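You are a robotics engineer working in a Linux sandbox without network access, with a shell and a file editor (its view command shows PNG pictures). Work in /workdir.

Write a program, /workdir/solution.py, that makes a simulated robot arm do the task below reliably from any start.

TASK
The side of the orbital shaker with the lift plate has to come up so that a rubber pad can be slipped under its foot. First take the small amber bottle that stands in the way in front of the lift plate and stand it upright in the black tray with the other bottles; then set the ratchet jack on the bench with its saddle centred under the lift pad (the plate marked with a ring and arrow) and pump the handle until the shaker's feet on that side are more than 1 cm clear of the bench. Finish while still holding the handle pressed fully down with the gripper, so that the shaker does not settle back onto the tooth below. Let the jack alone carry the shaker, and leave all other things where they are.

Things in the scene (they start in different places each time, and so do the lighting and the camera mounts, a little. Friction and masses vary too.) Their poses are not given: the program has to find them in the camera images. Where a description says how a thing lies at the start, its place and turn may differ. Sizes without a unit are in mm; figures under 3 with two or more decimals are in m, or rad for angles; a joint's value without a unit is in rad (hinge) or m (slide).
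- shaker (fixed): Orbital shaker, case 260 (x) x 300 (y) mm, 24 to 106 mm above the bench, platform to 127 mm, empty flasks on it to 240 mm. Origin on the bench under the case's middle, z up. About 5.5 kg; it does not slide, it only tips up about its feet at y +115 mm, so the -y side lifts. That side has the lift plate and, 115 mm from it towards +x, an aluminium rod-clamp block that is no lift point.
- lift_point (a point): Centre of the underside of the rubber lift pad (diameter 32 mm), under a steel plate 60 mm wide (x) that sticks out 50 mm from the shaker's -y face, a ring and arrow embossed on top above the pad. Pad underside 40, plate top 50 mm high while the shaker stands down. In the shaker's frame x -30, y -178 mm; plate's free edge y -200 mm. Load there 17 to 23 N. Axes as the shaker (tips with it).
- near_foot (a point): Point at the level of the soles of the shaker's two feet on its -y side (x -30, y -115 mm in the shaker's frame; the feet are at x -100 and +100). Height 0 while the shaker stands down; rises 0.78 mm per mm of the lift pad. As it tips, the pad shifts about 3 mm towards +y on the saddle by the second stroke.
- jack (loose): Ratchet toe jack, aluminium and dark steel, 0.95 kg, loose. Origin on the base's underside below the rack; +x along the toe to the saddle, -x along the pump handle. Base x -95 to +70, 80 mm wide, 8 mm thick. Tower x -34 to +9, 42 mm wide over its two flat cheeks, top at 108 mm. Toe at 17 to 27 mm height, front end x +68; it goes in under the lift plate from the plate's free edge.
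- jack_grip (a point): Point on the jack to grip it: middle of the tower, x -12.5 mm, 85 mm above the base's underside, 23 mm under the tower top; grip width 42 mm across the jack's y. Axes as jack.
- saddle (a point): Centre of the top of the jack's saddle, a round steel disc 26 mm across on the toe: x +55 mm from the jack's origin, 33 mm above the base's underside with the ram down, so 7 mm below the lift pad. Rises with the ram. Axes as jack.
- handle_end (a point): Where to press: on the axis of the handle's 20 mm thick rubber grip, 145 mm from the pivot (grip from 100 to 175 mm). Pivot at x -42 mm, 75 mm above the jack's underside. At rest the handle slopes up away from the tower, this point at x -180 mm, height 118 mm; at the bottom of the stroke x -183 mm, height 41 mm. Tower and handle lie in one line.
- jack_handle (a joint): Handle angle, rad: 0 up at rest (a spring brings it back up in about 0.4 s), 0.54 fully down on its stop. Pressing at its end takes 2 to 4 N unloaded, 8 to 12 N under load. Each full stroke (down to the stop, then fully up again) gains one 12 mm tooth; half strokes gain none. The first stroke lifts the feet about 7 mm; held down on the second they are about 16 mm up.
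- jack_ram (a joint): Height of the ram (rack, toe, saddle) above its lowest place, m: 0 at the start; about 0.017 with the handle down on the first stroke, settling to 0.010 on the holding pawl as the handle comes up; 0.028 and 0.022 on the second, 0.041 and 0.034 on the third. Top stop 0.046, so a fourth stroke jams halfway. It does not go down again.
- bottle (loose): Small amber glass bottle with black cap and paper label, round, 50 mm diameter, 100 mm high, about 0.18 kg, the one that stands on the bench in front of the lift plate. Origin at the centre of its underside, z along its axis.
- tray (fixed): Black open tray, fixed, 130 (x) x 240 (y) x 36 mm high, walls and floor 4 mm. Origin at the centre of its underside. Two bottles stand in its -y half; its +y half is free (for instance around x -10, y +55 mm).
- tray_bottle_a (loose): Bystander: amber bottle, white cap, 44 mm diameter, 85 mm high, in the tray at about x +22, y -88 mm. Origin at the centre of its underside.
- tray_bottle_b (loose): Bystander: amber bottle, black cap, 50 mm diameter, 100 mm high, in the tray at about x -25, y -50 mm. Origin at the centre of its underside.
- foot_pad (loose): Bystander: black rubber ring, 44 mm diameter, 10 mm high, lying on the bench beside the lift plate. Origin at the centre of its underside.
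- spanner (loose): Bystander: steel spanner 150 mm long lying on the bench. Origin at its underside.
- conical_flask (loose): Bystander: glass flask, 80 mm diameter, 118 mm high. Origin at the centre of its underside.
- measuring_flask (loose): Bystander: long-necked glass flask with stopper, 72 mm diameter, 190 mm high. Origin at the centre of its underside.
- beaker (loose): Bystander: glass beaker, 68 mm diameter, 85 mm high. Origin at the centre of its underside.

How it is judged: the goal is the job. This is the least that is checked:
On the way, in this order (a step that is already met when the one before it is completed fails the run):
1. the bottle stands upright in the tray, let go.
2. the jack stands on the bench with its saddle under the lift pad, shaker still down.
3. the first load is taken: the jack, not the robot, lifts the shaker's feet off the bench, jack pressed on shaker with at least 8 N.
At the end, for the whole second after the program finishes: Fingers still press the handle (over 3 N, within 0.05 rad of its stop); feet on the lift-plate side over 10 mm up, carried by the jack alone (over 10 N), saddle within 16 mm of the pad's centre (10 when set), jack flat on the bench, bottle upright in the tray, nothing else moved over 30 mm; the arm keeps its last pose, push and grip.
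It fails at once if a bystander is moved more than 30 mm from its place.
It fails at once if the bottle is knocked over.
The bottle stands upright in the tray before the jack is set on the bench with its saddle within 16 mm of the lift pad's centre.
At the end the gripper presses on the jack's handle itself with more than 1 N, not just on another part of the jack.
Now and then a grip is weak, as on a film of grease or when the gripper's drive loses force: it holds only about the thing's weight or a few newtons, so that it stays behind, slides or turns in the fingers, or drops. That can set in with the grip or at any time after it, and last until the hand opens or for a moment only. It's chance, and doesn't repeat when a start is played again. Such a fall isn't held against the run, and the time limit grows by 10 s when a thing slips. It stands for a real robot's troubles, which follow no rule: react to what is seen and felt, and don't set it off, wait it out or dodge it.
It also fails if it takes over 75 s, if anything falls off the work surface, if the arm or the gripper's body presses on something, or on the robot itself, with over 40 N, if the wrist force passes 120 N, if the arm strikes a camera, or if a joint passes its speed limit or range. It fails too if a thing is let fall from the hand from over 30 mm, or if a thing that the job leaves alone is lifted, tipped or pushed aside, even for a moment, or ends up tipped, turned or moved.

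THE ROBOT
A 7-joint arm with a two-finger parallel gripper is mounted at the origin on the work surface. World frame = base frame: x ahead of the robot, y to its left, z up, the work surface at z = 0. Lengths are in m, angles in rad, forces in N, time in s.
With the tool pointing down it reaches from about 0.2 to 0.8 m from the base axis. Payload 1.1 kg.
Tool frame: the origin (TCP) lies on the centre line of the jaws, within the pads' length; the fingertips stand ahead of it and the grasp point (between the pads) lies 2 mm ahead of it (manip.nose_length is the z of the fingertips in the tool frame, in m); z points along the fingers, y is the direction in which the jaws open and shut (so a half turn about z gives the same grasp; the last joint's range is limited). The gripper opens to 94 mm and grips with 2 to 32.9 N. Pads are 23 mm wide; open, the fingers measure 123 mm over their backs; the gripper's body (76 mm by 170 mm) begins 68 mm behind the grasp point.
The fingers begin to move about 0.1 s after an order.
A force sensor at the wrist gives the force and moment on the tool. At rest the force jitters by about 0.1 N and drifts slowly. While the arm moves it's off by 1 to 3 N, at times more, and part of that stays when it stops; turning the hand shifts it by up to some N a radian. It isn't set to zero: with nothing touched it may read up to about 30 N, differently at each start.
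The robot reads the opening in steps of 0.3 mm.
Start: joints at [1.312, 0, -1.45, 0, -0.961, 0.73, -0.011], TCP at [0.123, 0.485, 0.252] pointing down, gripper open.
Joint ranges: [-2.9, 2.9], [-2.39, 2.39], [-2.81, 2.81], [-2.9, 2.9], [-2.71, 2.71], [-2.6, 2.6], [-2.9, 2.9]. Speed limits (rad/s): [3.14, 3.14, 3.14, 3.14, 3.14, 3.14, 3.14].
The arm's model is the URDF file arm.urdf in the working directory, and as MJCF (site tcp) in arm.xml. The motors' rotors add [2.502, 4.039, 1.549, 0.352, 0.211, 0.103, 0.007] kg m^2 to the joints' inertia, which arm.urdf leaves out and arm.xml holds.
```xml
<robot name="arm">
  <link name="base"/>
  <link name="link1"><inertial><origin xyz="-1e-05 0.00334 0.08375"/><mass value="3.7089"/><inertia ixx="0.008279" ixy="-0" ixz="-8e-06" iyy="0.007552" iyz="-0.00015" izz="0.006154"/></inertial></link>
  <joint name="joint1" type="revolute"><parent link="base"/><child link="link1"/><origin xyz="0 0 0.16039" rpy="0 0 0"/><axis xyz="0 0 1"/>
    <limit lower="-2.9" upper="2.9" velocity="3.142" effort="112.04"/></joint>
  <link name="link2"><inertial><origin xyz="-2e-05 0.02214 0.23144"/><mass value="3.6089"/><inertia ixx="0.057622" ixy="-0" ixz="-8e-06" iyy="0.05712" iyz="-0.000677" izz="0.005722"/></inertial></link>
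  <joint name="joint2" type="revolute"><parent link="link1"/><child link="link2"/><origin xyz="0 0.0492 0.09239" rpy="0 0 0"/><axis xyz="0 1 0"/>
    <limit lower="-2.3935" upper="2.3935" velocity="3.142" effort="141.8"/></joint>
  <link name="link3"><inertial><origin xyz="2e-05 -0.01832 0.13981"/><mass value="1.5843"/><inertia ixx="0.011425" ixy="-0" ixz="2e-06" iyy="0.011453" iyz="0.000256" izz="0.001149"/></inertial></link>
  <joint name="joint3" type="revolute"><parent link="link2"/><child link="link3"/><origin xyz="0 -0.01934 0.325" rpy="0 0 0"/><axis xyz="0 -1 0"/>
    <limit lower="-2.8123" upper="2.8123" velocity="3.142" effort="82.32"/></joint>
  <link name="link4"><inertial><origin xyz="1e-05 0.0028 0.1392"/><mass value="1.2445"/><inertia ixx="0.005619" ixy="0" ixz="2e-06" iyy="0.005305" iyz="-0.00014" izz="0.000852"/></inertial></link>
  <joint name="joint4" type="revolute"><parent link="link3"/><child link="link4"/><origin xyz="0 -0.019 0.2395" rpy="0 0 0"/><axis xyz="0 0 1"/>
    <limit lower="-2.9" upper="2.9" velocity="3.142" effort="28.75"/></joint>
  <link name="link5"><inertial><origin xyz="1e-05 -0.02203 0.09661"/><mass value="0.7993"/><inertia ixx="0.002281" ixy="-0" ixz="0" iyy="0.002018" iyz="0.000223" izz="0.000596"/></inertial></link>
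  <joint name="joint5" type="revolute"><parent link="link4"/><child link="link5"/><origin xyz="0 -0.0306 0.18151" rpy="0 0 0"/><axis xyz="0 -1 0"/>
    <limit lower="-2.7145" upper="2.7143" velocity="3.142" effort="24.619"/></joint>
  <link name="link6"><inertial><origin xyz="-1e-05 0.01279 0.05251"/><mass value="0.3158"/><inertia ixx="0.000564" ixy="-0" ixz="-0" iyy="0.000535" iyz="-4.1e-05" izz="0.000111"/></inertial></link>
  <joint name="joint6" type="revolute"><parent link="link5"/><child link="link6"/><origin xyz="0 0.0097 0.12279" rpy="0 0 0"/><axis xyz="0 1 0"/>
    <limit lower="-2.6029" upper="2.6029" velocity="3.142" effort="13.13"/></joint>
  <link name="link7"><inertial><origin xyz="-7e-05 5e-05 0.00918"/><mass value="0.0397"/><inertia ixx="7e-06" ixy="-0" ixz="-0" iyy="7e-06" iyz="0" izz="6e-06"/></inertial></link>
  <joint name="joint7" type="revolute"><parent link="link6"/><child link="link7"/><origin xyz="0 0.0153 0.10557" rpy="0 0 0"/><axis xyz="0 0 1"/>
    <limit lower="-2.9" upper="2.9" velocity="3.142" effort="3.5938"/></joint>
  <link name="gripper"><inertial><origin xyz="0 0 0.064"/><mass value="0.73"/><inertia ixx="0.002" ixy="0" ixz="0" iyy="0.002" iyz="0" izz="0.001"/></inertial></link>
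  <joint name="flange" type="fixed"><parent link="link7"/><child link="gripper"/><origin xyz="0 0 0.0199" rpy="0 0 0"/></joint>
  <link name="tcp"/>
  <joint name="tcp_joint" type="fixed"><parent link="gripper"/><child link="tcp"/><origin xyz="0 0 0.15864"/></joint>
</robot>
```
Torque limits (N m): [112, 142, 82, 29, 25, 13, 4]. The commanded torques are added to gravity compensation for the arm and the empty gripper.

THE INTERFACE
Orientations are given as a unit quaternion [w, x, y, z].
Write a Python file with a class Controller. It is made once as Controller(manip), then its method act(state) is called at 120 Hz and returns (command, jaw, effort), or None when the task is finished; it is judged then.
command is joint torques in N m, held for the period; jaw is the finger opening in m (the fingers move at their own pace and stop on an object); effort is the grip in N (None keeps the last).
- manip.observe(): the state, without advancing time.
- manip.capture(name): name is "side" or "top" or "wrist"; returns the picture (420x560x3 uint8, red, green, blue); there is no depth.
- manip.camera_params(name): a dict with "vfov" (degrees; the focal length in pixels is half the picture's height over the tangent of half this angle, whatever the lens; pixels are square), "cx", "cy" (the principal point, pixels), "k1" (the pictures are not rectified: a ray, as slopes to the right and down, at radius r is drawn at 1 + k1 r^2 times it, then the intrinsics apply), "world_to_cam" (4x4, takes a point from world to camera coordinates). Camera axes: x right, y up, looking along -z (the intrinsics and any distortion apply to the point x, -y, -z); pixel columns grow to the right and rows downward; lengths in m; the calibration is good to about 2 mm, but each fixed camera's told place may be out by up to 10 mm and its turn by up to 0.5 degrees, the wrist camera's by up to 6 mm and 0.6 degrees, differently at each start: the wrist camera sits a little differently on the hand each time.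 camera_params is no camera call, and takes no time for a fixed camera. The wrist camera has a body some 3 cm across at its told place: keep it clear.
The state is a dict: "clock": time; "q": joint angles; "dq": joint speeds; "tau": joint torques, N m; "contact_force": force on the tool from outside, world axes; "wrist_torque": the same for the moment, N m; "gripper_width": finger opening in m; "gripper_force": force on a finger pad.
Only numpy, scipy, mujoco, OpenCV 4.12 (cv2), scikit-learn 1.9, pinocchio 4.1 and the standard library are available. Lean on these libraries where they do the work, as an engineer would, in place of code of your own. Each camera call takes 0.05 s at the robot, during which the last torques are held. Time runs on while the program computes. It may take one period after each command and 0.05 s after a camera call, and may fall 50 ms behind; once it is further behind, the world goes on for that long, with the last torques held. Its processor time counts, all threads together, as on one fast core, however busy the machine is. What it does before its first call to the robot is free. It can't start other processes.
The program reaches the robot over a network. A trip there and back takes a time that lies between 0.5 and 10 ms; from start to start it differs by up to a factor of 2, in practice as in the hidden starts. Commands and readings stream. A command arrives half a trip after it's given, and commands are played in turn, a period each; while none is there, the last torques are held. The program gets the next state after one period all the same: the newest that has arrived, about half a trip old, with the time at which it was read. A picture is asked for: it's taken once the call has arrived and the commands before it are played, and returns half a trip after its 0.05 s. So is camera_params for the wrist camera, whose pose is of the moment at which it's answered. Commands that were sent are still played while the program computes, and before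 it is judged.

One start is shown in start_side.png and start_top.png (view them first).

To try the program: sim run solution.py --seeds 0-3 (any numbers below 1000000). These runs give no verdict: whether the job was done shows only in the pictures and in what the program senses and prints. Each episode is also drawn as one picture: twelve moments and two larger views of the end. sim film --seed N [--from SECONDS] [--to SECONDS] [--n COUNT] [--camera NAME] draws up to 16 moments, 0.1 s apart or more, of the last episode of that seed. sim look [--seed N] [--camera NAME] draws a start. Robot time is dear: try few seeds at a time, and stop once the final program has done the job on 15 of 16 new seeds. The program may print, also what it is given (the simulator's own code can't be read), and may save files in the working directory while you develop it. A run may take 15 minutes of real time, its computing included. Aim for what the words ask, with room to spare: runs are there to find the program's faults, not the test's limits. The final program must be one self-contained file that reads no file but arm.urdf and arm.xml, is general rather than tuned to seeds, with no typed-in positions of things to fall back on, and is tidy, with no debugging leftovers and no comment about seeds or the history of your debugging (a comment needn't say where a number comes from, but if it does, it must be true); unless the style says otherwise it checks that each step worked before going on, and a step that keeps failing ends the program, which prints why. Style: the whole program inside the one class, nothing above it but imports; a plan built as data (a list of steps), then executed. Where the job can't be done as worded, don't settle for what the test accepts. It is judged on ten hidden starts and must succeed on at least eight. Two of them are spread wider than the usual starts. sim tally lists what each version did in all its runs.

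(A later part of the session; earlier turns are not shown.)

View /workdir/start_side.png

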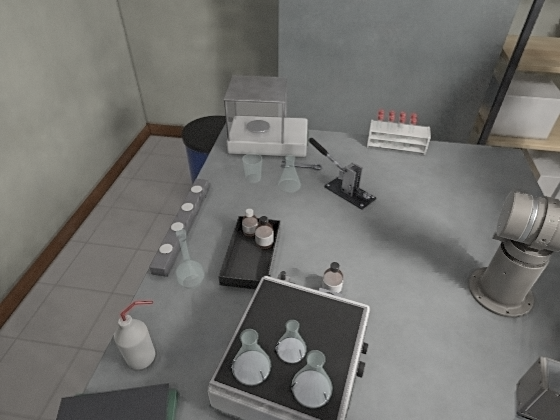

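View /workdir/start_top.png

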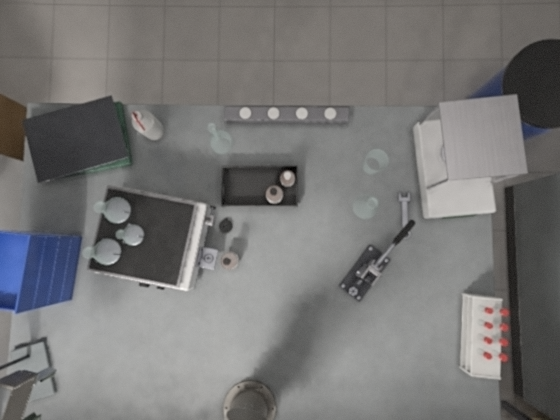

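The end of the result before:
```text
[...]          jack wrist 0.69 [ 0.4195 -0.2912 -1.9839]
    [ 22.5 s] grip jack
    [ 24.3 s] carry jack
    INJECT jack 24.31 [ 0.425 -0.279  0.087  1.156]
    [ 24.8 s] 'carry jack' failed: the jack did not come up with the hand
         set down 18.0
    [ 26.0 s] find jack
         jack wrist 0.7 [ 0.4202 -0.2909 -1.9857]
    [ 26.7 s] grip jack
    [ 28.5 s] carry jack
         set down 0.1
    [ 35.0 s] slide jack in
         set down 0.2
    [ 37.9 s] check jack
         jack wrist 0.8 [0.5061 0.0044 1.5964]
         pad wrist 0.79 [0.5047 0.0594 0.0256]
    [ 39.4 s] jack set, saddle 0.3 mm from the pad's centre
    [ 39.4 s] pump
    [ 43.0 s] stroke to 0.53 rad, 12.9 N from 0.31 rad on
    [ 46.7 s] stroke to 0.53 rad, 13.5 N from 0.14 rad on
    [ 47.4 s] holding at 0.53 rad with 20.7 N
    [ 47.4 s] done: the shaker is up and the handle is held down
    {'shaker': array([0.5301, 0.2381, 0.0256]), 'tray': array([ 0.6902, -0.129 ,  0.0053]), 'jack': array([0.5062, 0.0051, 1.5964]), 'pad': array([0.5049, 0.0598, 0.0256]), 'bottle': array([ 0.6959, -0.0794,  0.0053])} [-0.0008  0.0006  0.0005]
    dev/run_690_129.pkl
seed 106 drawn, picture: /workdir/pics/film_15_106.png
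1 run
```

```bash
cd /workdir; sim film --seed 103 --from 10.4 --to 12 --n 12 --camera side; python3 - <<'E'
import pickle,cv2,numpy as np
d=pickle.load(open('dev/run_712_71.pkl','rb'));S=[s for s in d['shots'] if 'light' in s and s['camera']=='wrist']
cv2.imwrite('dev/m.png',np.hstack([S[i]['light'] for i in (0,4,5)]))
E
```

View /workdir/dev/m.png

View /workdir/pics/film_14_103.png

```text
picture: /workdir/pics/part_0_103.png
```

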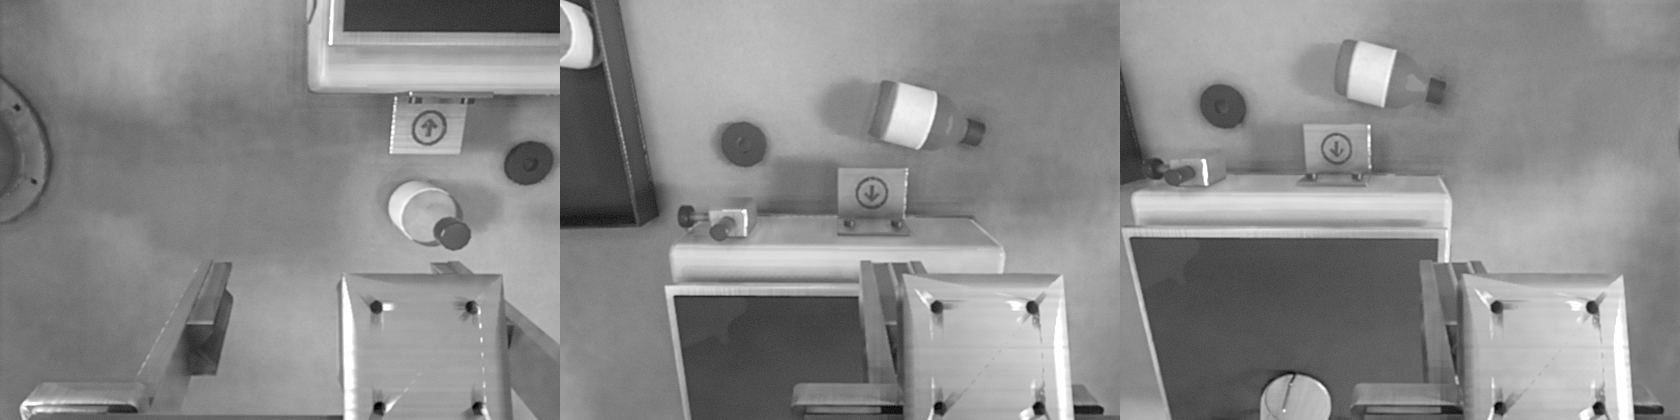

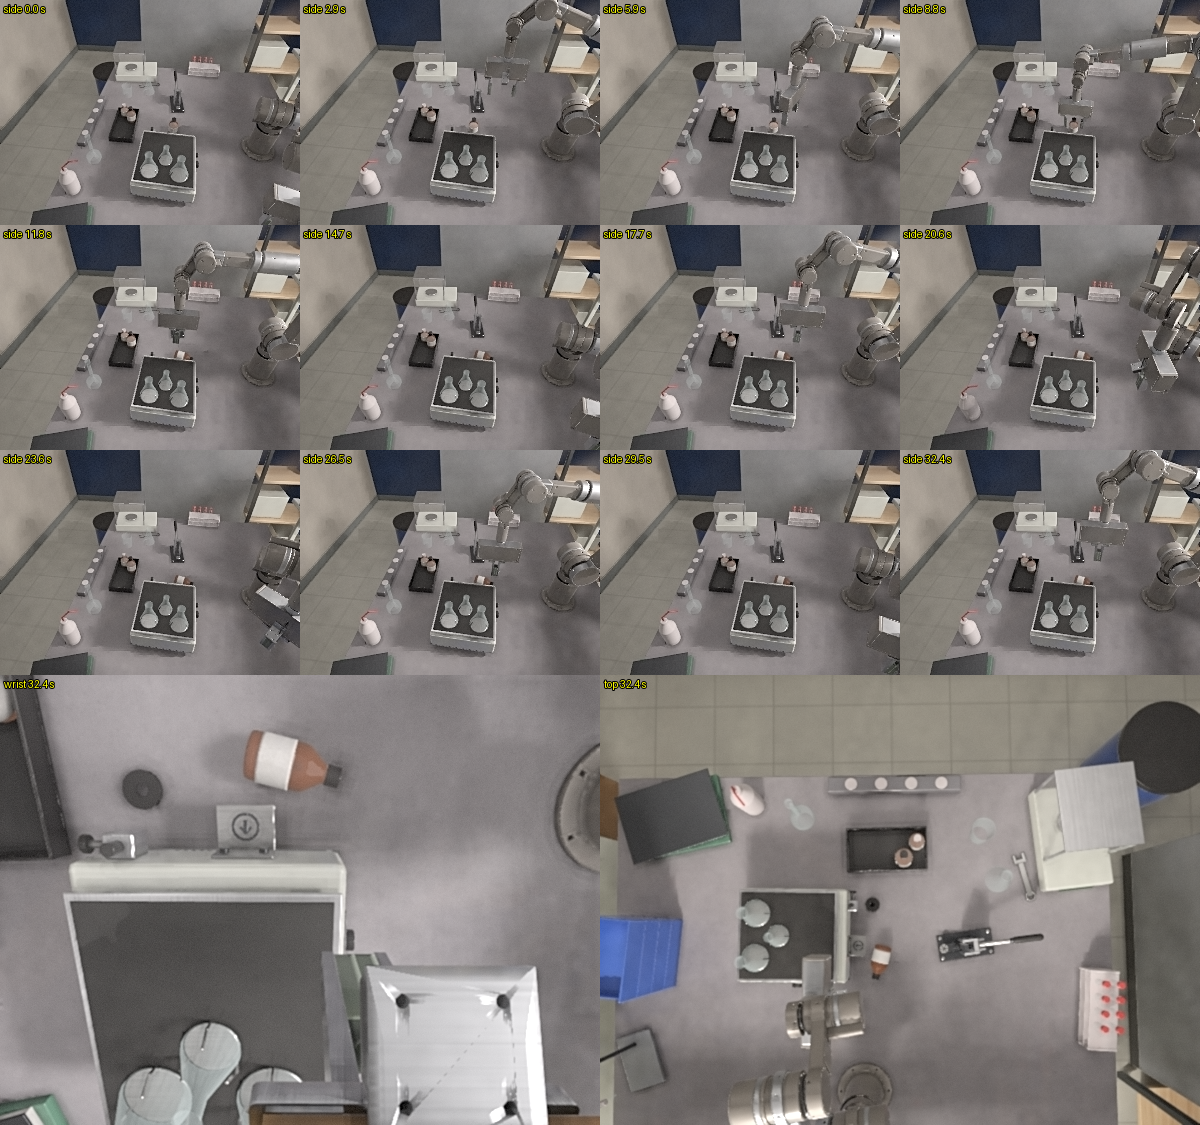

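```bash
cd /workdir; python3 - <<'E'
s=open('solution.py').read()
def R(a,b):
    global s
    assert s.count(a)==1,a
    s=s.replace(a,b)
a=s.index("    def carry_bottle(");b=s.index("    def check_bottle(")
s=s[:a]+'''    def bottle_route(self, start, end):
        """The flattest curve that needs the least lift, as its control points, and that lift."""
        obstacles = (("tray", self.TRAY_BOTTLES_BOX, 0.104), ("shaker", self.SHAKER_BOX, 0.115),
                     ("jack", self.JACK_BOX, 0.137))
        aside = self.rotation(self.azimuth(end - start))[:, 1]
        routes = []
        for bend in np.linspace(-0.24, 0.24, 25):
            for share in (0.5, 0.75):
                points = np.array([start, start + share * (end - start) + bend * aside, end])
                path = self.curve(points, np.linspace(0, 1, 40)[:, None])
                lifts = [height + 0.02 for name, box, height in obstacles
                         if self.clearance(path, self.poses[name], box) < 0.04]
                routes.append((max(lifts, default=self.BOTTLE_LIFT), abs(bend), share, points))
        lift, _, _, points = min(routes, key=lambda route: route[:3])
        return points, lift

    def carry_bottle(self):
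        """To the tray, as low as what lies on the way allows."""
        tray = self.poses["tray"]
        points, lift = self.bottle_route(self.target[:2], self.to_world(tray, self.TRAY_FREE_SPOT))
        height = self.BOTTLE_GRIP_Z + lift
        poses = np.c_[points, np.full(3, height), np.linspace(self.target[3], tray[2] - np.pi / 2, 3)]
        duration = max(1.0, 6.5 * np.linalg.norm(np.diff(points, axis=0), axis=1).sum())
        yield from self.carry(poses[0])
        if (yield from self.follow(lambda u: self.curve(poses, u), duration, self.slipped)):
            yield from self.fingers_settle()
            if self.holding():  # put it down only where there is known to be room: at either end
                shares = np.linspace(0, 1, 1000)
                here = shares[np.linalg.norm(self.curve(poses, shares[:, None]) - self.target, axis=1).argmin()]
                way = (1 - here) if self.box_distance(self.target[:2], tray, self.TRAY_BOX) == 0 else -here
                yield from self.follow(lambda u: self.curve(poses, here + u * way), 0.5 + abs(way) * duration)
            raise self.Fault("the bottle slipped")
        yield from self.set_down(self.BOTTLE_GRIP_Z + self.TRAY_FLOOR)
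        yield from self.let_go()

'''+s[b:]
R("SHAKER_BOX = (-0.135, 0.145, -0.19, 0.15)","SHAKER_BOX = (-0.135, 0.135, -0.182, 0.15)")
R('''    BOTTLE_GRIP_Z = 0.051
''','''    BOTTLE_GRIP_Z = 0.051
    BOTTLE_LIFT = 0.068  # clears the tray's wall even after a slide in the fingers
''')
R('''    def to_world(''','''    @staticmethod
    def curve(points, u):
        """Quadratic Bezier curve."""
        return (1 - u) ** 2 * points[0] + 2 * u * (1 - u) * points[1] + u ** 2 * points[2]

    def to_world(''')
open('solution.py','w').write(s)
E
cat > dev/e.py <<'E'
import sys;sys.path.insert(0,'dev')
from off import *
c=C(Fake());cam=pickle.load(open('dev/p0.pkl','rb'))['top'];ims=[];tw=[]
for sd in range(64):
    im=cv2.imread(f'dev/top_{sd}.png');c.manip.shot=dict(im=im[...,::-1],cam=cam);c.sc=[];c.state={'q':np.zeros(7)};c.target=np.array([0,0,0,-1.6]);drain(c.survey())
    a,b=c.poses['bottle'][:2],c.to_world(c.poses['tray'],c.TRAY_FREE_SPOT);t=time.time();p,l=c.bottle_route(a,b);t=time.time()-t
    bend=np.linalg.norm(p[1]-(a+b)/2);h=c.jack_headings();tw.append([h[0]-c.azimuth(c.poses['jack']),h[1]-c.azimuth(c.jack_goal())])
    if l>.07 or bend>1e-6:
        print(sd,l,round(bend,2),round(t,3));v=dict(cam,camera='top',light=im[...,0]);P=c.curve(p,np.linspace(0,1,30)[:,None])
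        for q in c.project(v,np.c_[P,np.full(30,.09)]):cv2.circle(im,tuple(np.rint(q).astype(int)),1,(0,0,255) if l>.07 else (0,255,0),-1)
        ims.append(cv2.resize(im[120:290,170:350],None,fx=2,fy=2))
print(abs(np.array(tw)).max(0))
while len(ims)%4:ims.append(ims[0]*0)
cv2.imwrite('dev/m.png',np.vstack([np.hstack(ims[i:i+4]) for i in range(0,len(ims),4)]))
E
python3 dev/e.py
```

View /workdir/dev/m.png

```text
2 0.068 0.04 0.006
5 0.124 0.09 0.006
11 0.135 0.0 0.006
37 0.124 0.09 0.006
39 0.068 0.02 0.005
40 0.068 0.1 0.005
43 0.124 0.11 0.005
60 0.124 0.16 0.01
[2.0013 2.0635]
```

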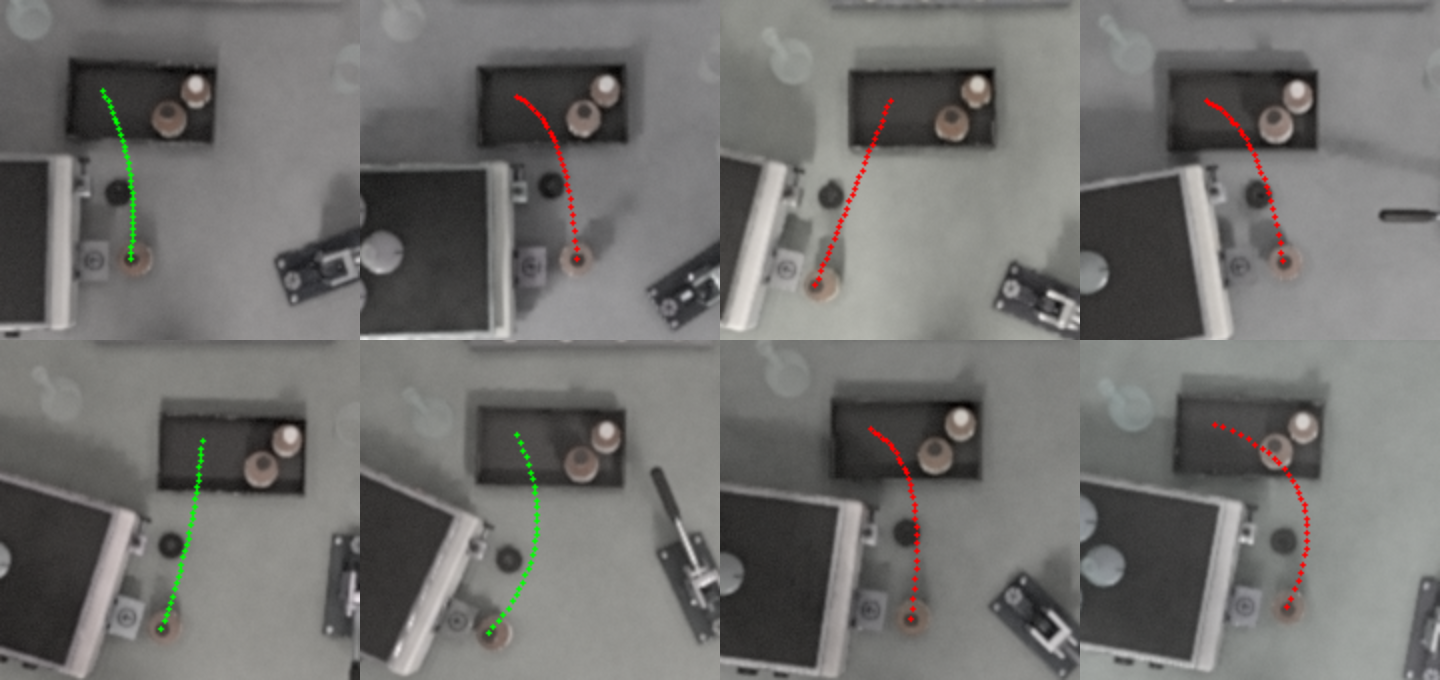

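```bash
cd /workdir; python3 - <<'E'
s=open('solution.py').read()
def R(a,b):
    global s
    assert s.count(a)==1,a
    s=s.replace(a,b)
R('''    SHAKER_BOX = (-0.135, 0.135, -0.182, 0.15)  # case and rod clamp
''','''    SHAKER_BOX = (-0.13, 0.13, -0.15, 0.15)
    CLAMP_BOX = (0.06, 0.135, -0.182, -0.15)
''')
R('''(("tray", self.TRAY_BOTTLES_BOX, 0.104), ("shaker", self.SHAKER_BOX, 0.115),
                     ("jack", self.JACK_BOX, 0.137))''','''(("tray", self.TRAY_BOTTLES_BOX, 0.127), ("shaker", self.SHAKER_BOX, 0.127),
                     ("shaker", self.CLAMP_BOX, 0.127), ("jack", self.JACK_BOX, 0.14))''')
R("lifts = [height + 0.02 for","lifts = [height + 0.015 for")
R("self.SHAKER_BOX, 0.24)","self.SHAKER_BOX, 0.27)")
open('solution.py','w').write(s)
E
python3 dev/e.py
for x in "103 {'bottle':99,'jack':2.6}" "107 {'bottle':1.9,'jack':1.0}"; do set -- $x; (cat solution.py dev/tail.py dev/inj.py; echo "WHEN=$2") > dev/t.py; sim run dev/t.py --seeds $1 | grep -v " top 0"; done
```

```text
2 0.068 0.04 0.008
5 0.14200000000000002 0.0 0.008
37 0.14200000000000002 0.0 0.007
39 0.068 0.02 0.007
40 0.068 0.1 0.008
43 0.14200000000000002 0.0 0.008
60 0.14200000000000002 0.0 0.007
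[2.0013 2.0635]
seed 103: ran (45.3 s, 0.57 s of it while the program computed)
  peaks (forces smoothed over 0.04 s; joint_speed as a share of its limit): {'wrist_N': 18.86, 'joint_speed': 0.73}
  printed:
    [  0.0 s] survey
    [  0.2 s] calibrate
         pad wrist 0.76 [ 0.4321  0.0066 -0.0232]
         pad wrist 0.71 [ 0.4245  0.0082 -0.0232]
         pad wrist 0.7 [ 0.4266  0.0157 -0.0232]
    [  6.9 s] find bottle
         bottle wrist 0.67 [ 0.4388 -0.0669 -0.0232]
    [  7.3 s] grip bottle
    [  9.4 s] carry bottle
         set down 0.3
    [ 14.5 s] check bottle
         bottle wrist 0.61 [ 0.7142 -0.0218  0.0561]
    [ 15.3 s] find jack
         jack wrist 0.61 [ 0.4242 -0.2941  1.6821]
    [ 17.0 s] grip jack
    [ 18.8 s] carry jack
    [ 19.3 s] 'carry jack' failed: the jack did not come up with the hand
         set down 19.0
    [ 20.5 s] find jack
         jack wrist 0.64 [ 0.4235 -0.2918  1.6806]
    [ 21.2 s] grip jack
    [ 23.0 s] carry jack
    INJECT jack 23.01 [ 0.425 -0.304  0.087 -1.436]
    [ 23.5 s] 'carry jack' failed: the jack did not come up with the hand
         set down -0.6
    [ 25.5 s] find jack
         jack wrist 0.64 [ 0.423  -0.2912  1.7052]
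    [ 26.2 s] grip jack
    [ 28.1 s] carry jack
         set down 0.1
    [ 31.6 s] slide jack in
         set down 0.1
    [ 34.4 s] check jack
         jack wrist 0.72 [ 0.4283 -0.0439  1.5476]
         pad wrist 0.73 [ 0.4295  0.0111 -0.0232]
    [ 36.0 s] jack set, saddle 0.6 mm from the pad's centre
    [ 36.0 s] pump
    [ 39.5 s] stroke to 0.53 rad, 11.2 N from 0.31 rad on
    [ 43.1 s] stroke to 0.53 rad, 12.2 N from 0.13 rad on
    [ 43.8 s] holding at 0.53 rad with 19.3 N
    [ 43.8 s] done: the shaker is up and the handle is held down
    {'shaker': array([ 0.4637,  0.1883, -0.0232]), 'tray': array([ 0.712 , -0.072 ,  0.0561]), 'jack': array([ 0.4283, -0.0433,  1.5499]), 'pad': array([ 0.4299,  0.0113, -0.0232]), 'bottle': array([ 0.7159, -0.022 ,  0.0561])} [-0.0045  0.0032 -0.0012]
    dev/run_712_71.pkl
seed 103 drawn, picture: /workdir/pics/film_16_103.png
1 run
seed 107: ran (41.23 s, 0.5 s of it while the program computed)
  peaks (forces smoothed over 0.04 s; joint_speed as a share of its limit): {'wrist_N': 19.51, 'joint_speed': 0.73}
  printed:
    [  0.0 s] survey
    [  0.2 s] calibrate
         pad wrist 0.82 [0.5195 0.0353 0.3356]
         pad wrist 0.81 [0.5193 0.0353 0.3356]
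         pad wrist 0.79 [0.5194 0.0359 0.3356]
    [  7.2 s] find bottle
         bottle wrist 0.67 [ 0.5452 -0.0372  0.3356]
    [  7.7 s] grip bottle
    [  9.8 s] carry bottle
    INJECT bottle 11.69 [ 0.69  -0.147  0.118 -1.521]
         set down 35.3
    [ 13.2 s] check bottle
         bottle wrist 0.58 [ 0.6915 -0.1451  0.0495]
    [ 14.0 s] find jack
         jack wrist 0.67 [ 0.3735 -0.4004  2.0087]
    [ 15.7 s] grip jack
    [ 17.6 s] carry jack
    INJECT jack 18.57 [ 0.371 -0.366  0.107 -1.138]
    [ 18.9 s] 'carry jack' failed: the jack slipped
         set down 0.6
    [ 20.9 s] find jack
         jack wrist 0.66 [ 0.3513 -0.2747  2.0031]
    [ 21.6 s] grip jack
    [ 23.4 s] carry jack
         set down 0.0
    [ 27.5 s] slide jack in
         set down 0.1
    [ 30.3 s] check jack
         jack wrist 0.8 [ 0.5285 -0.0182  1.7319]
         pad wrist 0.82 [0.5197 0.0361 0.3356]
    [ 31.8 s] jack set, saddle 0.6 mm from the pad's centre
    [ 31.8 s] pump
    [ 35.4 s] stroke to 0.53 rad, 12.3 N from 0.31 rad on
    [ 39.1 s] stroke to 0.53 rad, 12.3 N from 0.12 rad on
    [ 39.8 s] holding at 0.53 rad with 19.5 N
    [ 39.8 s] done: the shaker is up and the handle is held down
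    {'shaker': array([0.4894, 0.214 , 0.3356]), 'tray': array([ 0.687 , -0.1973,  0.0495]), 'jack': array([ 0.528 , -0.0183,  1.7345]), 'pad': array([0.5194, 0.0364, 0.3356]), 'bottle': array([ 0.6925, -0.1457,  0.0495])} [-0.0005  0.0009 -0.0033]
    dev/run_687_197.pkl
seed 107 drawn, picture: /workdir/pics/film_17_107.png
1 run
```

```bash
cd /workdir; python3 - <<'E'
s=open('solution.py').read()
def R(a,b):
    global s
    assert s.count(a)==1,a
    s=s.replace(a,b)
R('''        for name, box, room in (("shaker"''','''        cost += 10 * np.maximum(0, self.to_local(self.jack_goal(), spots)[:, 0] + 0.08)  # well short of the plate
        for name, box, room in (("shaker"''')
open('solution.py','w').write(s)
E
cat > dev/e.py <<'E'
import sys;sys.path.insert(0,'dev')
from off import *
c=C(Fake());cam=pickle.load(open('dev/p0.pkl','rb'))['top'];o=[]
base=c.outlines['jack','top'][:40,:2]-c.JACK_GRIP;hd=np.c_[np.linspace(-.22,-.04,10),np.zeros(10)]-c.JACK_GRIP
for sd in range(64):
    im=cv2.imread(f'dev/top_{sd}.png');c.manip.shot=dict(im=im[...,::-1],cam=cam);c.sc=[];c.state={'q':np.zeros(7)};c.target=np.array([0,0,0,-1.6]);drain(c.survey())
    h0,h1=c.jack_headings();c.goal_heading=h1;J=c.poses['jack'];G=c.jack_goal();a=c.to_world(J,c.JACK_GRIP);f=c.jack_hand_pose(.06)[:2];sp=c.turning_spot(a,f)
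    W=[np.r_[a,J[2]],np.r_[sp,J[2]],np.r_[sp,J[2]+h1-h0],np.r_[f,J[2]+h1-h0]];P=np.vstack([np.linspace(W[i],W[i+1],30) for i in range(3)])
    B=np.vstack([c.to_world(p,base) for p in P]);H=np.vstack([c.to_world(p,hd) for p in P]);T,S=c.poses['tray'],c.poses['shaker']
    o.append([c.clearance(B,T,c.TRAY_BOX),c.clearance(B,S,(-.06,0,-.2,-.15)),c.clearance(H,S,c.SHAKER_BOX),np.linalg.norm(H,axis=1).min(),c.clearance(c.to_world(G,hd+c.JACK_GRIP),T,c.TRAY_BOX),max(abs(h-c.azimuth(sp)) for h in (h0,h1))/1e3*100,sp[1]])
print((np.sort(o,0)[[0,1,2,5,32,-1]]*1e3).round())
E
python3 dev/e.py; python3 dev/pl.py dev/run_712_71.pkl 18 26; sed -n 1,130p solution.py
```

View /workdir/dev/m.png

```text
[[   0.   16.   68.  213.   18.   75. -271.]
 [  21.   16.   68.  213.   56.   75. -271.]
 [  22.   18.   71.  213.   58.   78. -271.]
 [  41.   21.   84.  213.   67.   86. -271.]
 [  97.   23.  183.  429.  130.  128. -164.]
 [ 172.   23.  183.  441.  250.  245.  -63.]]
import cv2
import mujoco
import numpy as np
from scipy.optimize import least_squares


class Controller:
    """Clears the bottle away, sets the jack under the shaker's lift pad and pumps it.

    The tool always points down, so a hand pose is (x, y, z, heading); the heading is the
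    direction of the side of the hand that carries the camera. A thing's pose is (x, y, yaw).
    Steps and motions are generators that yield once per control period.
    """

    class Fault(Exception):
        """A step did not have the effect it should have had."""

    DT = 1 / 120
    TRIES = 4

    # Arm: dry and viscous joint friction (measured, but for joint 4), and servo gains.
    DRY = np.array([8.69, 10.2, 6.15, 1.2, 1.27, 0.79, 0.207])
    VISCOUS = np.array([11.45, 5.65, 3.8, 0.8, 0.81, 0.32, 0.19])
    BANDWIDTH = 17.0
    WRIST_KP = np.array([0, 0, 0, 30, 60, 50, 10.0])
    WRIST_KD = np.array([0, 0, 0, 0, 1, 1, 0.08])
    POSTURE = np.array([0, 0, -0.6, 0, 1, 0, 0])  # this mix of joints is kept constant
    MAX_TWIST = 2.75  # heading relative to the arm's plane, within the last joint's range
    BUMP = 28.0

    # Cameras.
    HAND_ROW = 245  # the hand fills the wrist picture below this row
    LOOK_Z = 0.21
    TRAVEL_Z = 0.30
    REACH = (np.array([0.2, -0.65]), np.array([0.85, 0.55]))
    MIN_SCORE = {"shaker": 0.45, "tray": 0.4, "jack": 0.38, "pad": 0.45, "bottle": 0.33}

    # Things, in their own frames. Boxes are (x from, x to, y from, y to).
    PAD = np.array([-0.030, -0.178])
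    SHAKER_BOX = (-0.13, 0.13, -0.15, 0.15)
    CLAMP_BOX = (0.06, 0.135, -0.182, -0.15)
    TRAY_BOX = (-0.065, 0.065, -0.12, 0.12)
    TRAY_BOTTLES_BOX = (-0.055, 0.05, -0.115, -0.02)
    TRAY_FREE_SPOT = np.array([0.005, 0.05])
    TRAY_FLOOR = 0.004
    BOTTLE_WIDTH = 0.050
    BOTTLE_GRIP_Z = 0.051
    BOTTLE_LIFT = 0.068  # clears the tray's wall even after a slide in the fingers
    JACK_BOX = (-0.22, 0.07, -0.04, 0.04)
    JACK_WIDTH = 0.042
    JACK_GRIP = np.array([-0.0125, 0.0])
    JACK_GRIP_Z = 0.087
    JACK_WEIGHT = 9.3
    SADDLE = np.array([0.055, 0.0])

    # Handle angles, and the push on its stop beyond what the load takes.
    HANDLE_SLOPE = 0.302  # above the horizontal, at rest
    HANDLE_CLEAR = -0.08
    HANDLE_EARLY = 0.21  # the load sets in before this only if the ram started a tooth up
    HANDLE_STOP = 0.54
    EXTRA_PRESS = 7.0

    def __init__(self, manip):
        cv2.setNumThreads(1)
        self.manip = manip
        self.model = mujoco.MjModel.from_xml_path("arm.xml")
        self.model.opt.gravity[:] = 0
        self.data = mujoco.MjData(self.model)
        self.outlines = self.build_outlines()
        self.poses = {}
        self.misses = 0
        self.state = None
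        self.jaw, self.effort = 0.094, 20.0
        self.held = None
        self.push = np.zeros(3)
        self.resting = False
        self.integral = np.zeros(7)
        self.give = 0.0
        self.stroke_log = []

        # (name, action, step to go back to if it fails, condition that makes it needless)
        self.plan = [
            ("survey", self.survey, "survey", None),
            ("calibrate", self.calibrate, "calibrate", None),
            ("find bottle", self.find_bottle, "find bottle", None),
            ("grip bottle", self.grip_bottle, "find bottle", self.bottle_in_tray),
            ("carry bottle", self.carry_bottle, "find bottle", self.bottle_in_tray),
            ("check bottle", self.check_bottle, "find bottle", None),
            ("find jack", self.find_jack, "find jack", None),
            ("grip jack", self.grip_jack, "find jack", None),
            ("carry jack", self.carry_jack, "find jack", self.jack_at_plate),
            ("slide jack in", self.slide_jack_in, "find jack", None),
            ("check jack", self.check_jack, "find jack", None),
            ("pump", self.pump, "pump", None),
        ]
        self.script = self.execute()

    def act(self, state):
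        if self.state is None:
            self.begin(state)
        self.state = state
        self.force += 0.35 * (state["contact_force"] - self.force)
        self.slow_force += 0.15 * (self.force - self.slow_force)
        try:
            next(self.script)
        except StopIteration:
            return None
        return self.torque(), self.jaw, self.effort

    def execute(self):
        """Runs the plan; a failed step frees the hand and goes back as the plan says."""
        names = [step[0] for step in self.plan]
        failures = dict.fromkeys(names, 0)
        index = 0
        while index < len(self.plan):
            name, action, back_to, needless = self.plan[index]
            try:
                if not (needless and needless()):
                    yield from action()
                index += 1
            except self.Fault as fault:
                self.say(f"'{name}' failed: {fault}")
                failures[name] += 1
                yield from self.recover()
                if failures[name] >= self.TRIES:
                    self.say(f"giving up, '{name}' keeps failing: {fault}")
                    return
                index = names.index(back_to)
        self.say("done: the shaker is up and the handle is held down")
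```

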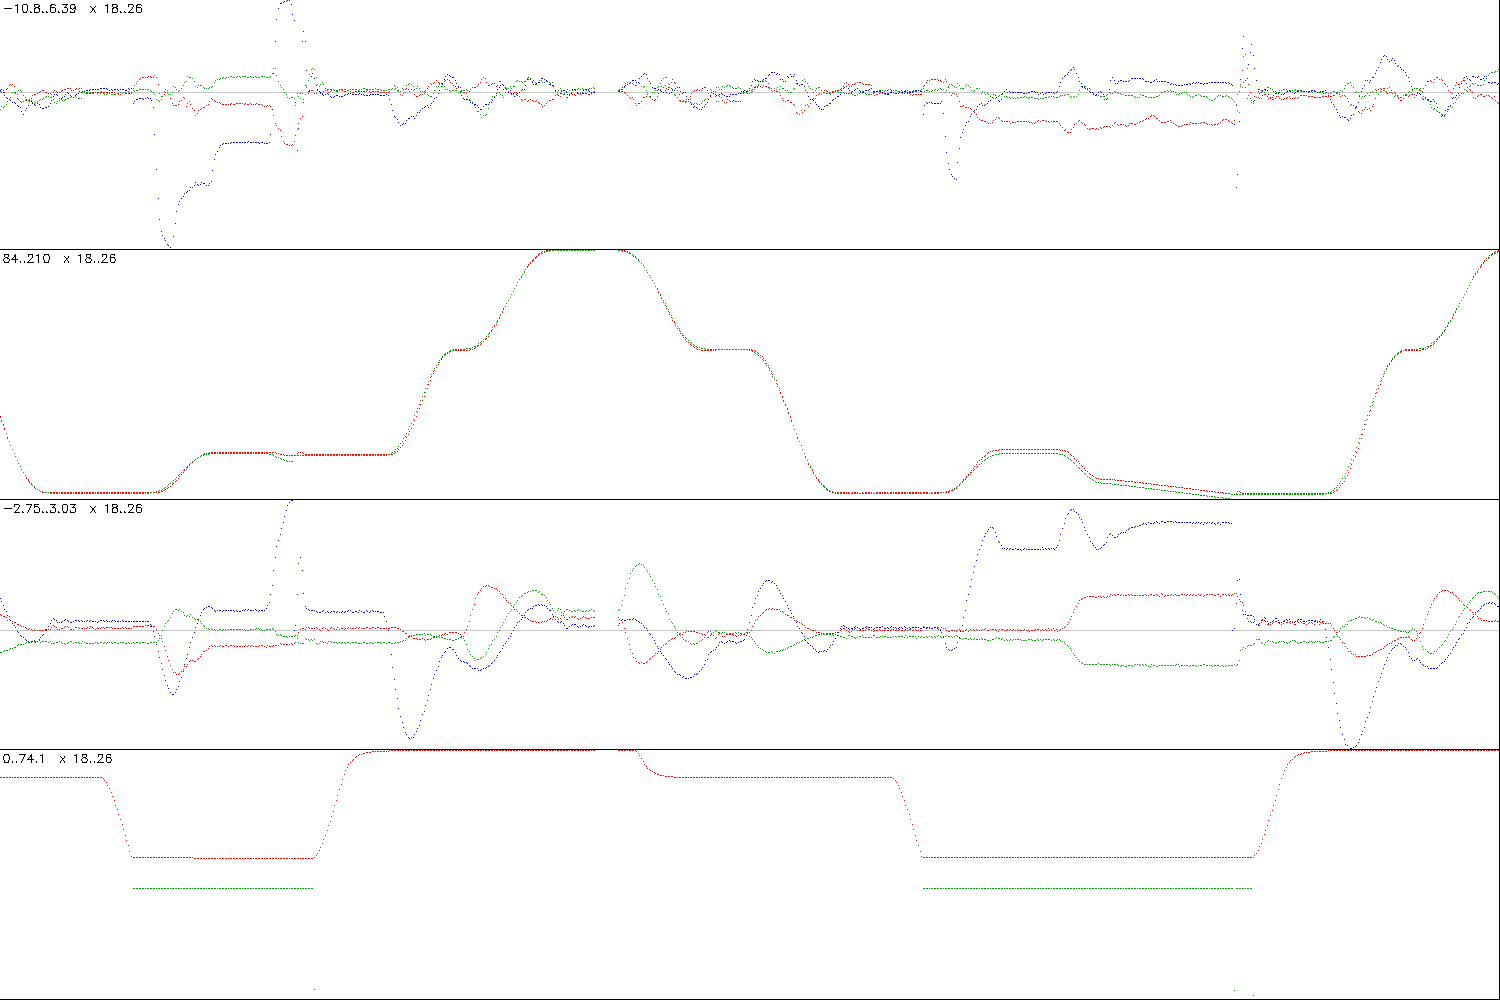

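```bash
cd /workdir; cat >> dev/e.py <<'E'
ims=[]
for sd in np.argsort(np.array(o)[:,0])[:3]:
    im=cv2.imread(f'dev/top_{sd}.png');c.manip.shot=dict(im=im[...,::-1],cam=cam);drain(c.survey());G=c.jack_goal();print(sd,G[2]-c.poses['pad'][2]-np.pi/2,o[sd]);v=dict(cam,camera='top',light=im[...,0])
    im=cv2.resize(im,None,fx=3,fy=3,interpolation=cv2.INTER_CUBIC)
    for back,col in ((0,(0,255,0)),(.06,(0,0,255))):
        for q in c.project(v,c.place(c.outlines['jack','top'][:,:3]*[1,1,0]+[-back,0,.036],G)):cv2.circle(im,tuple(np.rint(q*3+1).astype(int)),2,col,-1)
    ims.append(im[400:950,500:1100])
cv2.imwrite('dev/m.png',np.hstack(ims))
E
python3 dev/e.py
```

View /workdir/dev/m.png

```text
[[   0.   16.   68.  213.   18.   75. -271.]
 [  21.   16.   68.  213.   56.   75. -271.]
 [  22.   18.   71.  213.   58.   78. -271.]
 [  41.   21.   84.  213.   67.   86. -271.]
 [  97.   23.  183.  429.  130.  128. -164.]
 [ 172.   23.  183.  441.  250.  245.  -63.]]
56 -0.26179938779914935 [np.float64(0.0), np.float64(0.015990752226947635), np.float64(0.13348932358236812), np.float64(0.4247946008922178), np.float64(0.017917896082897733), np.float64(0.14277023085562188), np.float64(-0.21952863615087687)]
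50 -0.08726646259971638 [np.float64(0.020801114502911416), np.float64(0.02083663015132492), np.float64(0.18241017820422054), np.float64(0.4245614633029462), np.float64(0.05597402247621801), np.float64(0.14363576930575278), np.float64(-0.16355570376963321)]
28 -0.26179938779914935 [np.float64(0.021720550989308376), np.float64(0.015990752226947607), np.float64(0.17771850307480555), np.float64(0.43318860517140745), np.float64(0.057509211606748274), np.float64(0.10991231664578427), np.float64(-0.2705714286398302)]
```

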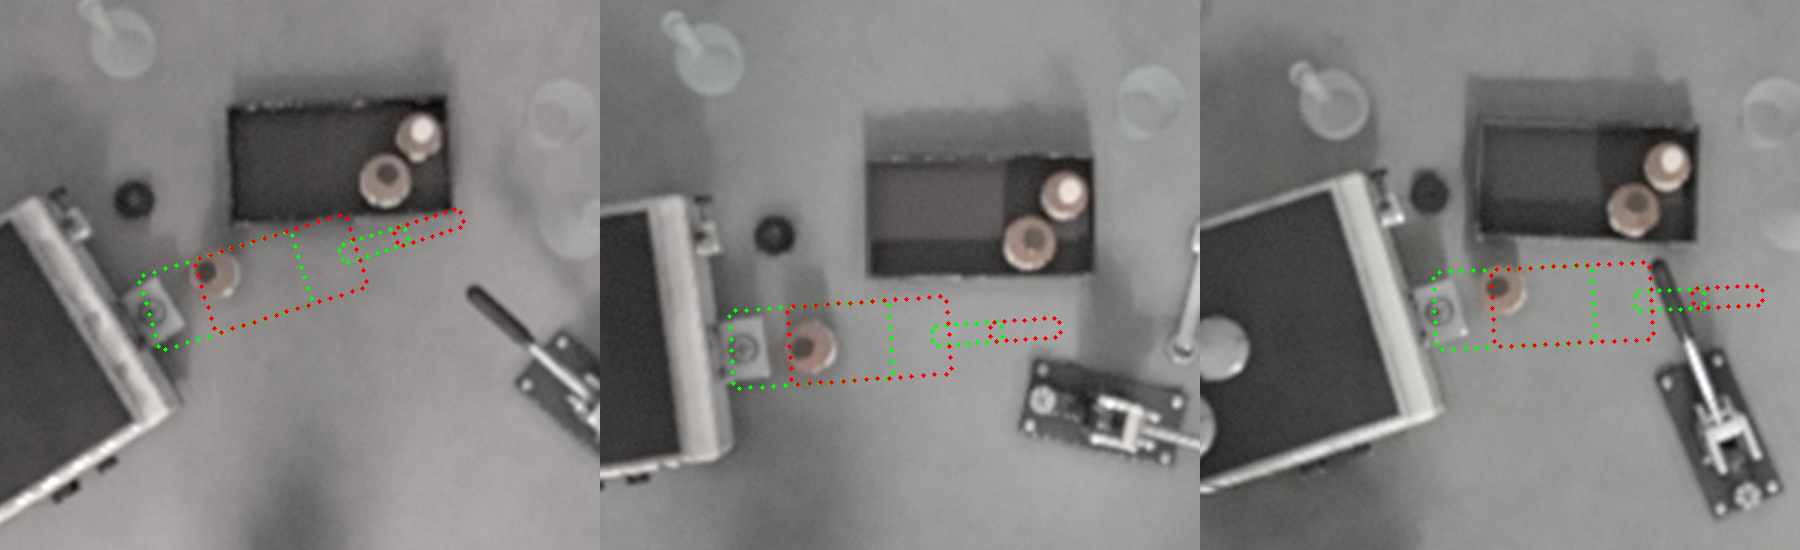

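```bash
cd /workdir; python3 - <<'E'
s=open('solution.py').read()
def R(a,b):
    global s
    assert s.count(a)==1,a
    s=s.replace(a,b)
R("np.radians([0, -5, 5, -10, 10, -15, 15])","np.radians(sorted(range(-25, 26, 5), key=abs))")
R("self.TRAY_BOX), 0.05)","self.TRAY_BOX), 0.055)")
R("self.jack_hand_pose(0.06)","self.jack_hand_pose(0.065)")
open('solution.py','w').write(s)
E
python3 dev/e.py | cut -c1-60; cat solution.py dev/tail.py > dev/t.py; sim run dev/t.py --seeds 56,28 | grep -v " top 0" | tee dev/out.txt | grep -vE "^ +\[ *[0-9.]+ s\] (survey|calibrate|find|grip|carry|check|slide|pump)"; F=($(grep -o 'dev/run.*pkl' dev/out.txt)); S=($(grep -oP '^seed \K\d+(?=: )' dev/out.txt)); python3 dev/ver.py ${S[0]}:${F[0]} ${S[1]}:${F[1]}
```

View /workdir/dev/m.png

```text
[[  21.   13.   68.  213.   56.   75. -271.]
 [  22.   16.   68.  213.   58.   75. -271.]
 [  29.   18.   71.  213.   60.   78. -271.]
 [  41.   21.   84.  213.   67.   86. -271.]
 [  97.   23.  183.  429.  130.  128. -164.]
 [ 172.   23.  183.  441.  250.  245.  -63.]]
50 -0.08726646259971638 [np.float64(0.020801114502911416), n
28 -0.26179938779914935 [np.float64(0.021720550989308376), n
1 -0.08726646259971638 [np.float64(0.029461970030601595), np
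seed 56: ran (40.58 s, 0.9 s of it while the program computed)
  peaks (forces smoothed over 0.04 s; joint_speed as a share of its limit): {'wrist_N': 19.42, 'joint_speed': 0.75}
  printed:
         pad wrist 0.77 [0.5004 0.0984 0.5274]
         pad wrist 0.75 [0.5041 0.0945 0.5274]
         pad wrist 0.75 [0.4996 0.0913 0.5274]
         bottle wrist 0.67 [0.5386 0.0307 0.5274]
         set down -1.9
         bottle wrist 0.55 [ 0.6627 -0.0537  0.0165]
         jack wrist 0.63 [ 0.3765 -0.383  -2.3183]
         set down 0.1
         set down 0.2
         jack wrist 0.75 [0.5049 0.0406 1.6619]
         pad wrist 0.78 [0.4999 0.0953 0.5274]
    [ 30.9 s] jack set, saddle 0.9 mm from the pad's centre
    [ 34.5 s] stroke to 0.53 rad, 12.1 N from 0.31 rad on
    [ 38.1 s] stroke to 0.53 rad, 12.6 N from 0.13 rad on
    [ 38.8 s] holding at 0.53 rad with 19.9 N
    [ 38.8 s] done: the shaker is up and the handle is held down
    {'shaker': array([0.4363, 0.2642, 0.5274]), 'tray': array([ 0.6586, -0.1058,  0.0165]), 'jack': array([0.5047, 0.0412, 1.6641]), 'pad': array([0.5002, 0.0953, 0.5274]), 'bottle': array([ 0.6628, -0.0529,  0.0165])} [ 0.0024  0.0024 -0.0025]
    dev/run_658_105.pkl
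seed 28: ran (39.19 s, 0.84 s of it while the program computed)
  peaks (forces smoothed over 0.04 s; joint_speed as a share of its limit): {'wrist_N': 19.64, 'joint_speed': 0.74}
  printed:
         pad wrist 0.82 [0.5144 0.0239 0.3262]
         pad wrist 0.8 [0.519  0.0246 0.3262]
         pad wrist 0.78 [0.5198 0.0205 0.3262]
         bottle wrist 0.77 [ 0.5412 -0.0402  0.3262]
         set down -1.8
         bottle wrist 0.7 [ 0.6717 -0.0786 -0.0341]
         jack wrist 0.7 [ 0.3775 -0.2791 -2.7519]
         set down -0.1
         set down -0.1
         jack wrist 0.77 [ 0.5208 -0.0327  1.6352]
         pad wrist 0.81 [0.5172 0.0222 0.3262]
    [ 29.8 s] jack set, saddle 0.6 mm from the pad's centre
    [ 33.4 s] stroke to 0.53 rad, 13.2 N from 0.31 rad on
    [ 37.0 s] stroke to 0.53 rad, 13.2 N from 0.13 rad on
    [ 37.7 s] holding at 0.53 rad with 20.0 N
    [ 37.7 s] done: the shaker is up and the handle is held down
    {'shaker': array([0.4886, 0.2004, 0.3262]), 'tray': array([ 0.663 , -0.1284, -0.0341]), 'jack': array([ 0.5203, -0.0325,  1.6372]), 'pad': array([0.5172, 0.0223, 0.3262]), 'bottle': array([ 0.6721, -0.0784, -0.0341])} [ 0.002  -0.0015 -0.0024]
    dev/run_663_128.pkl
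seed 28 drawn, picture: /workdir/pics/film_19_28.png
seed 56 drawn, picture: /workdir/pics/film_19_56.png
2 run
56 feet up mm 17.0 jack rear bolt moved mm [3.2568 1.4182]
28 feet up mm 17.0 jack rear bolt moved mm [3.2466 1.4484]
```

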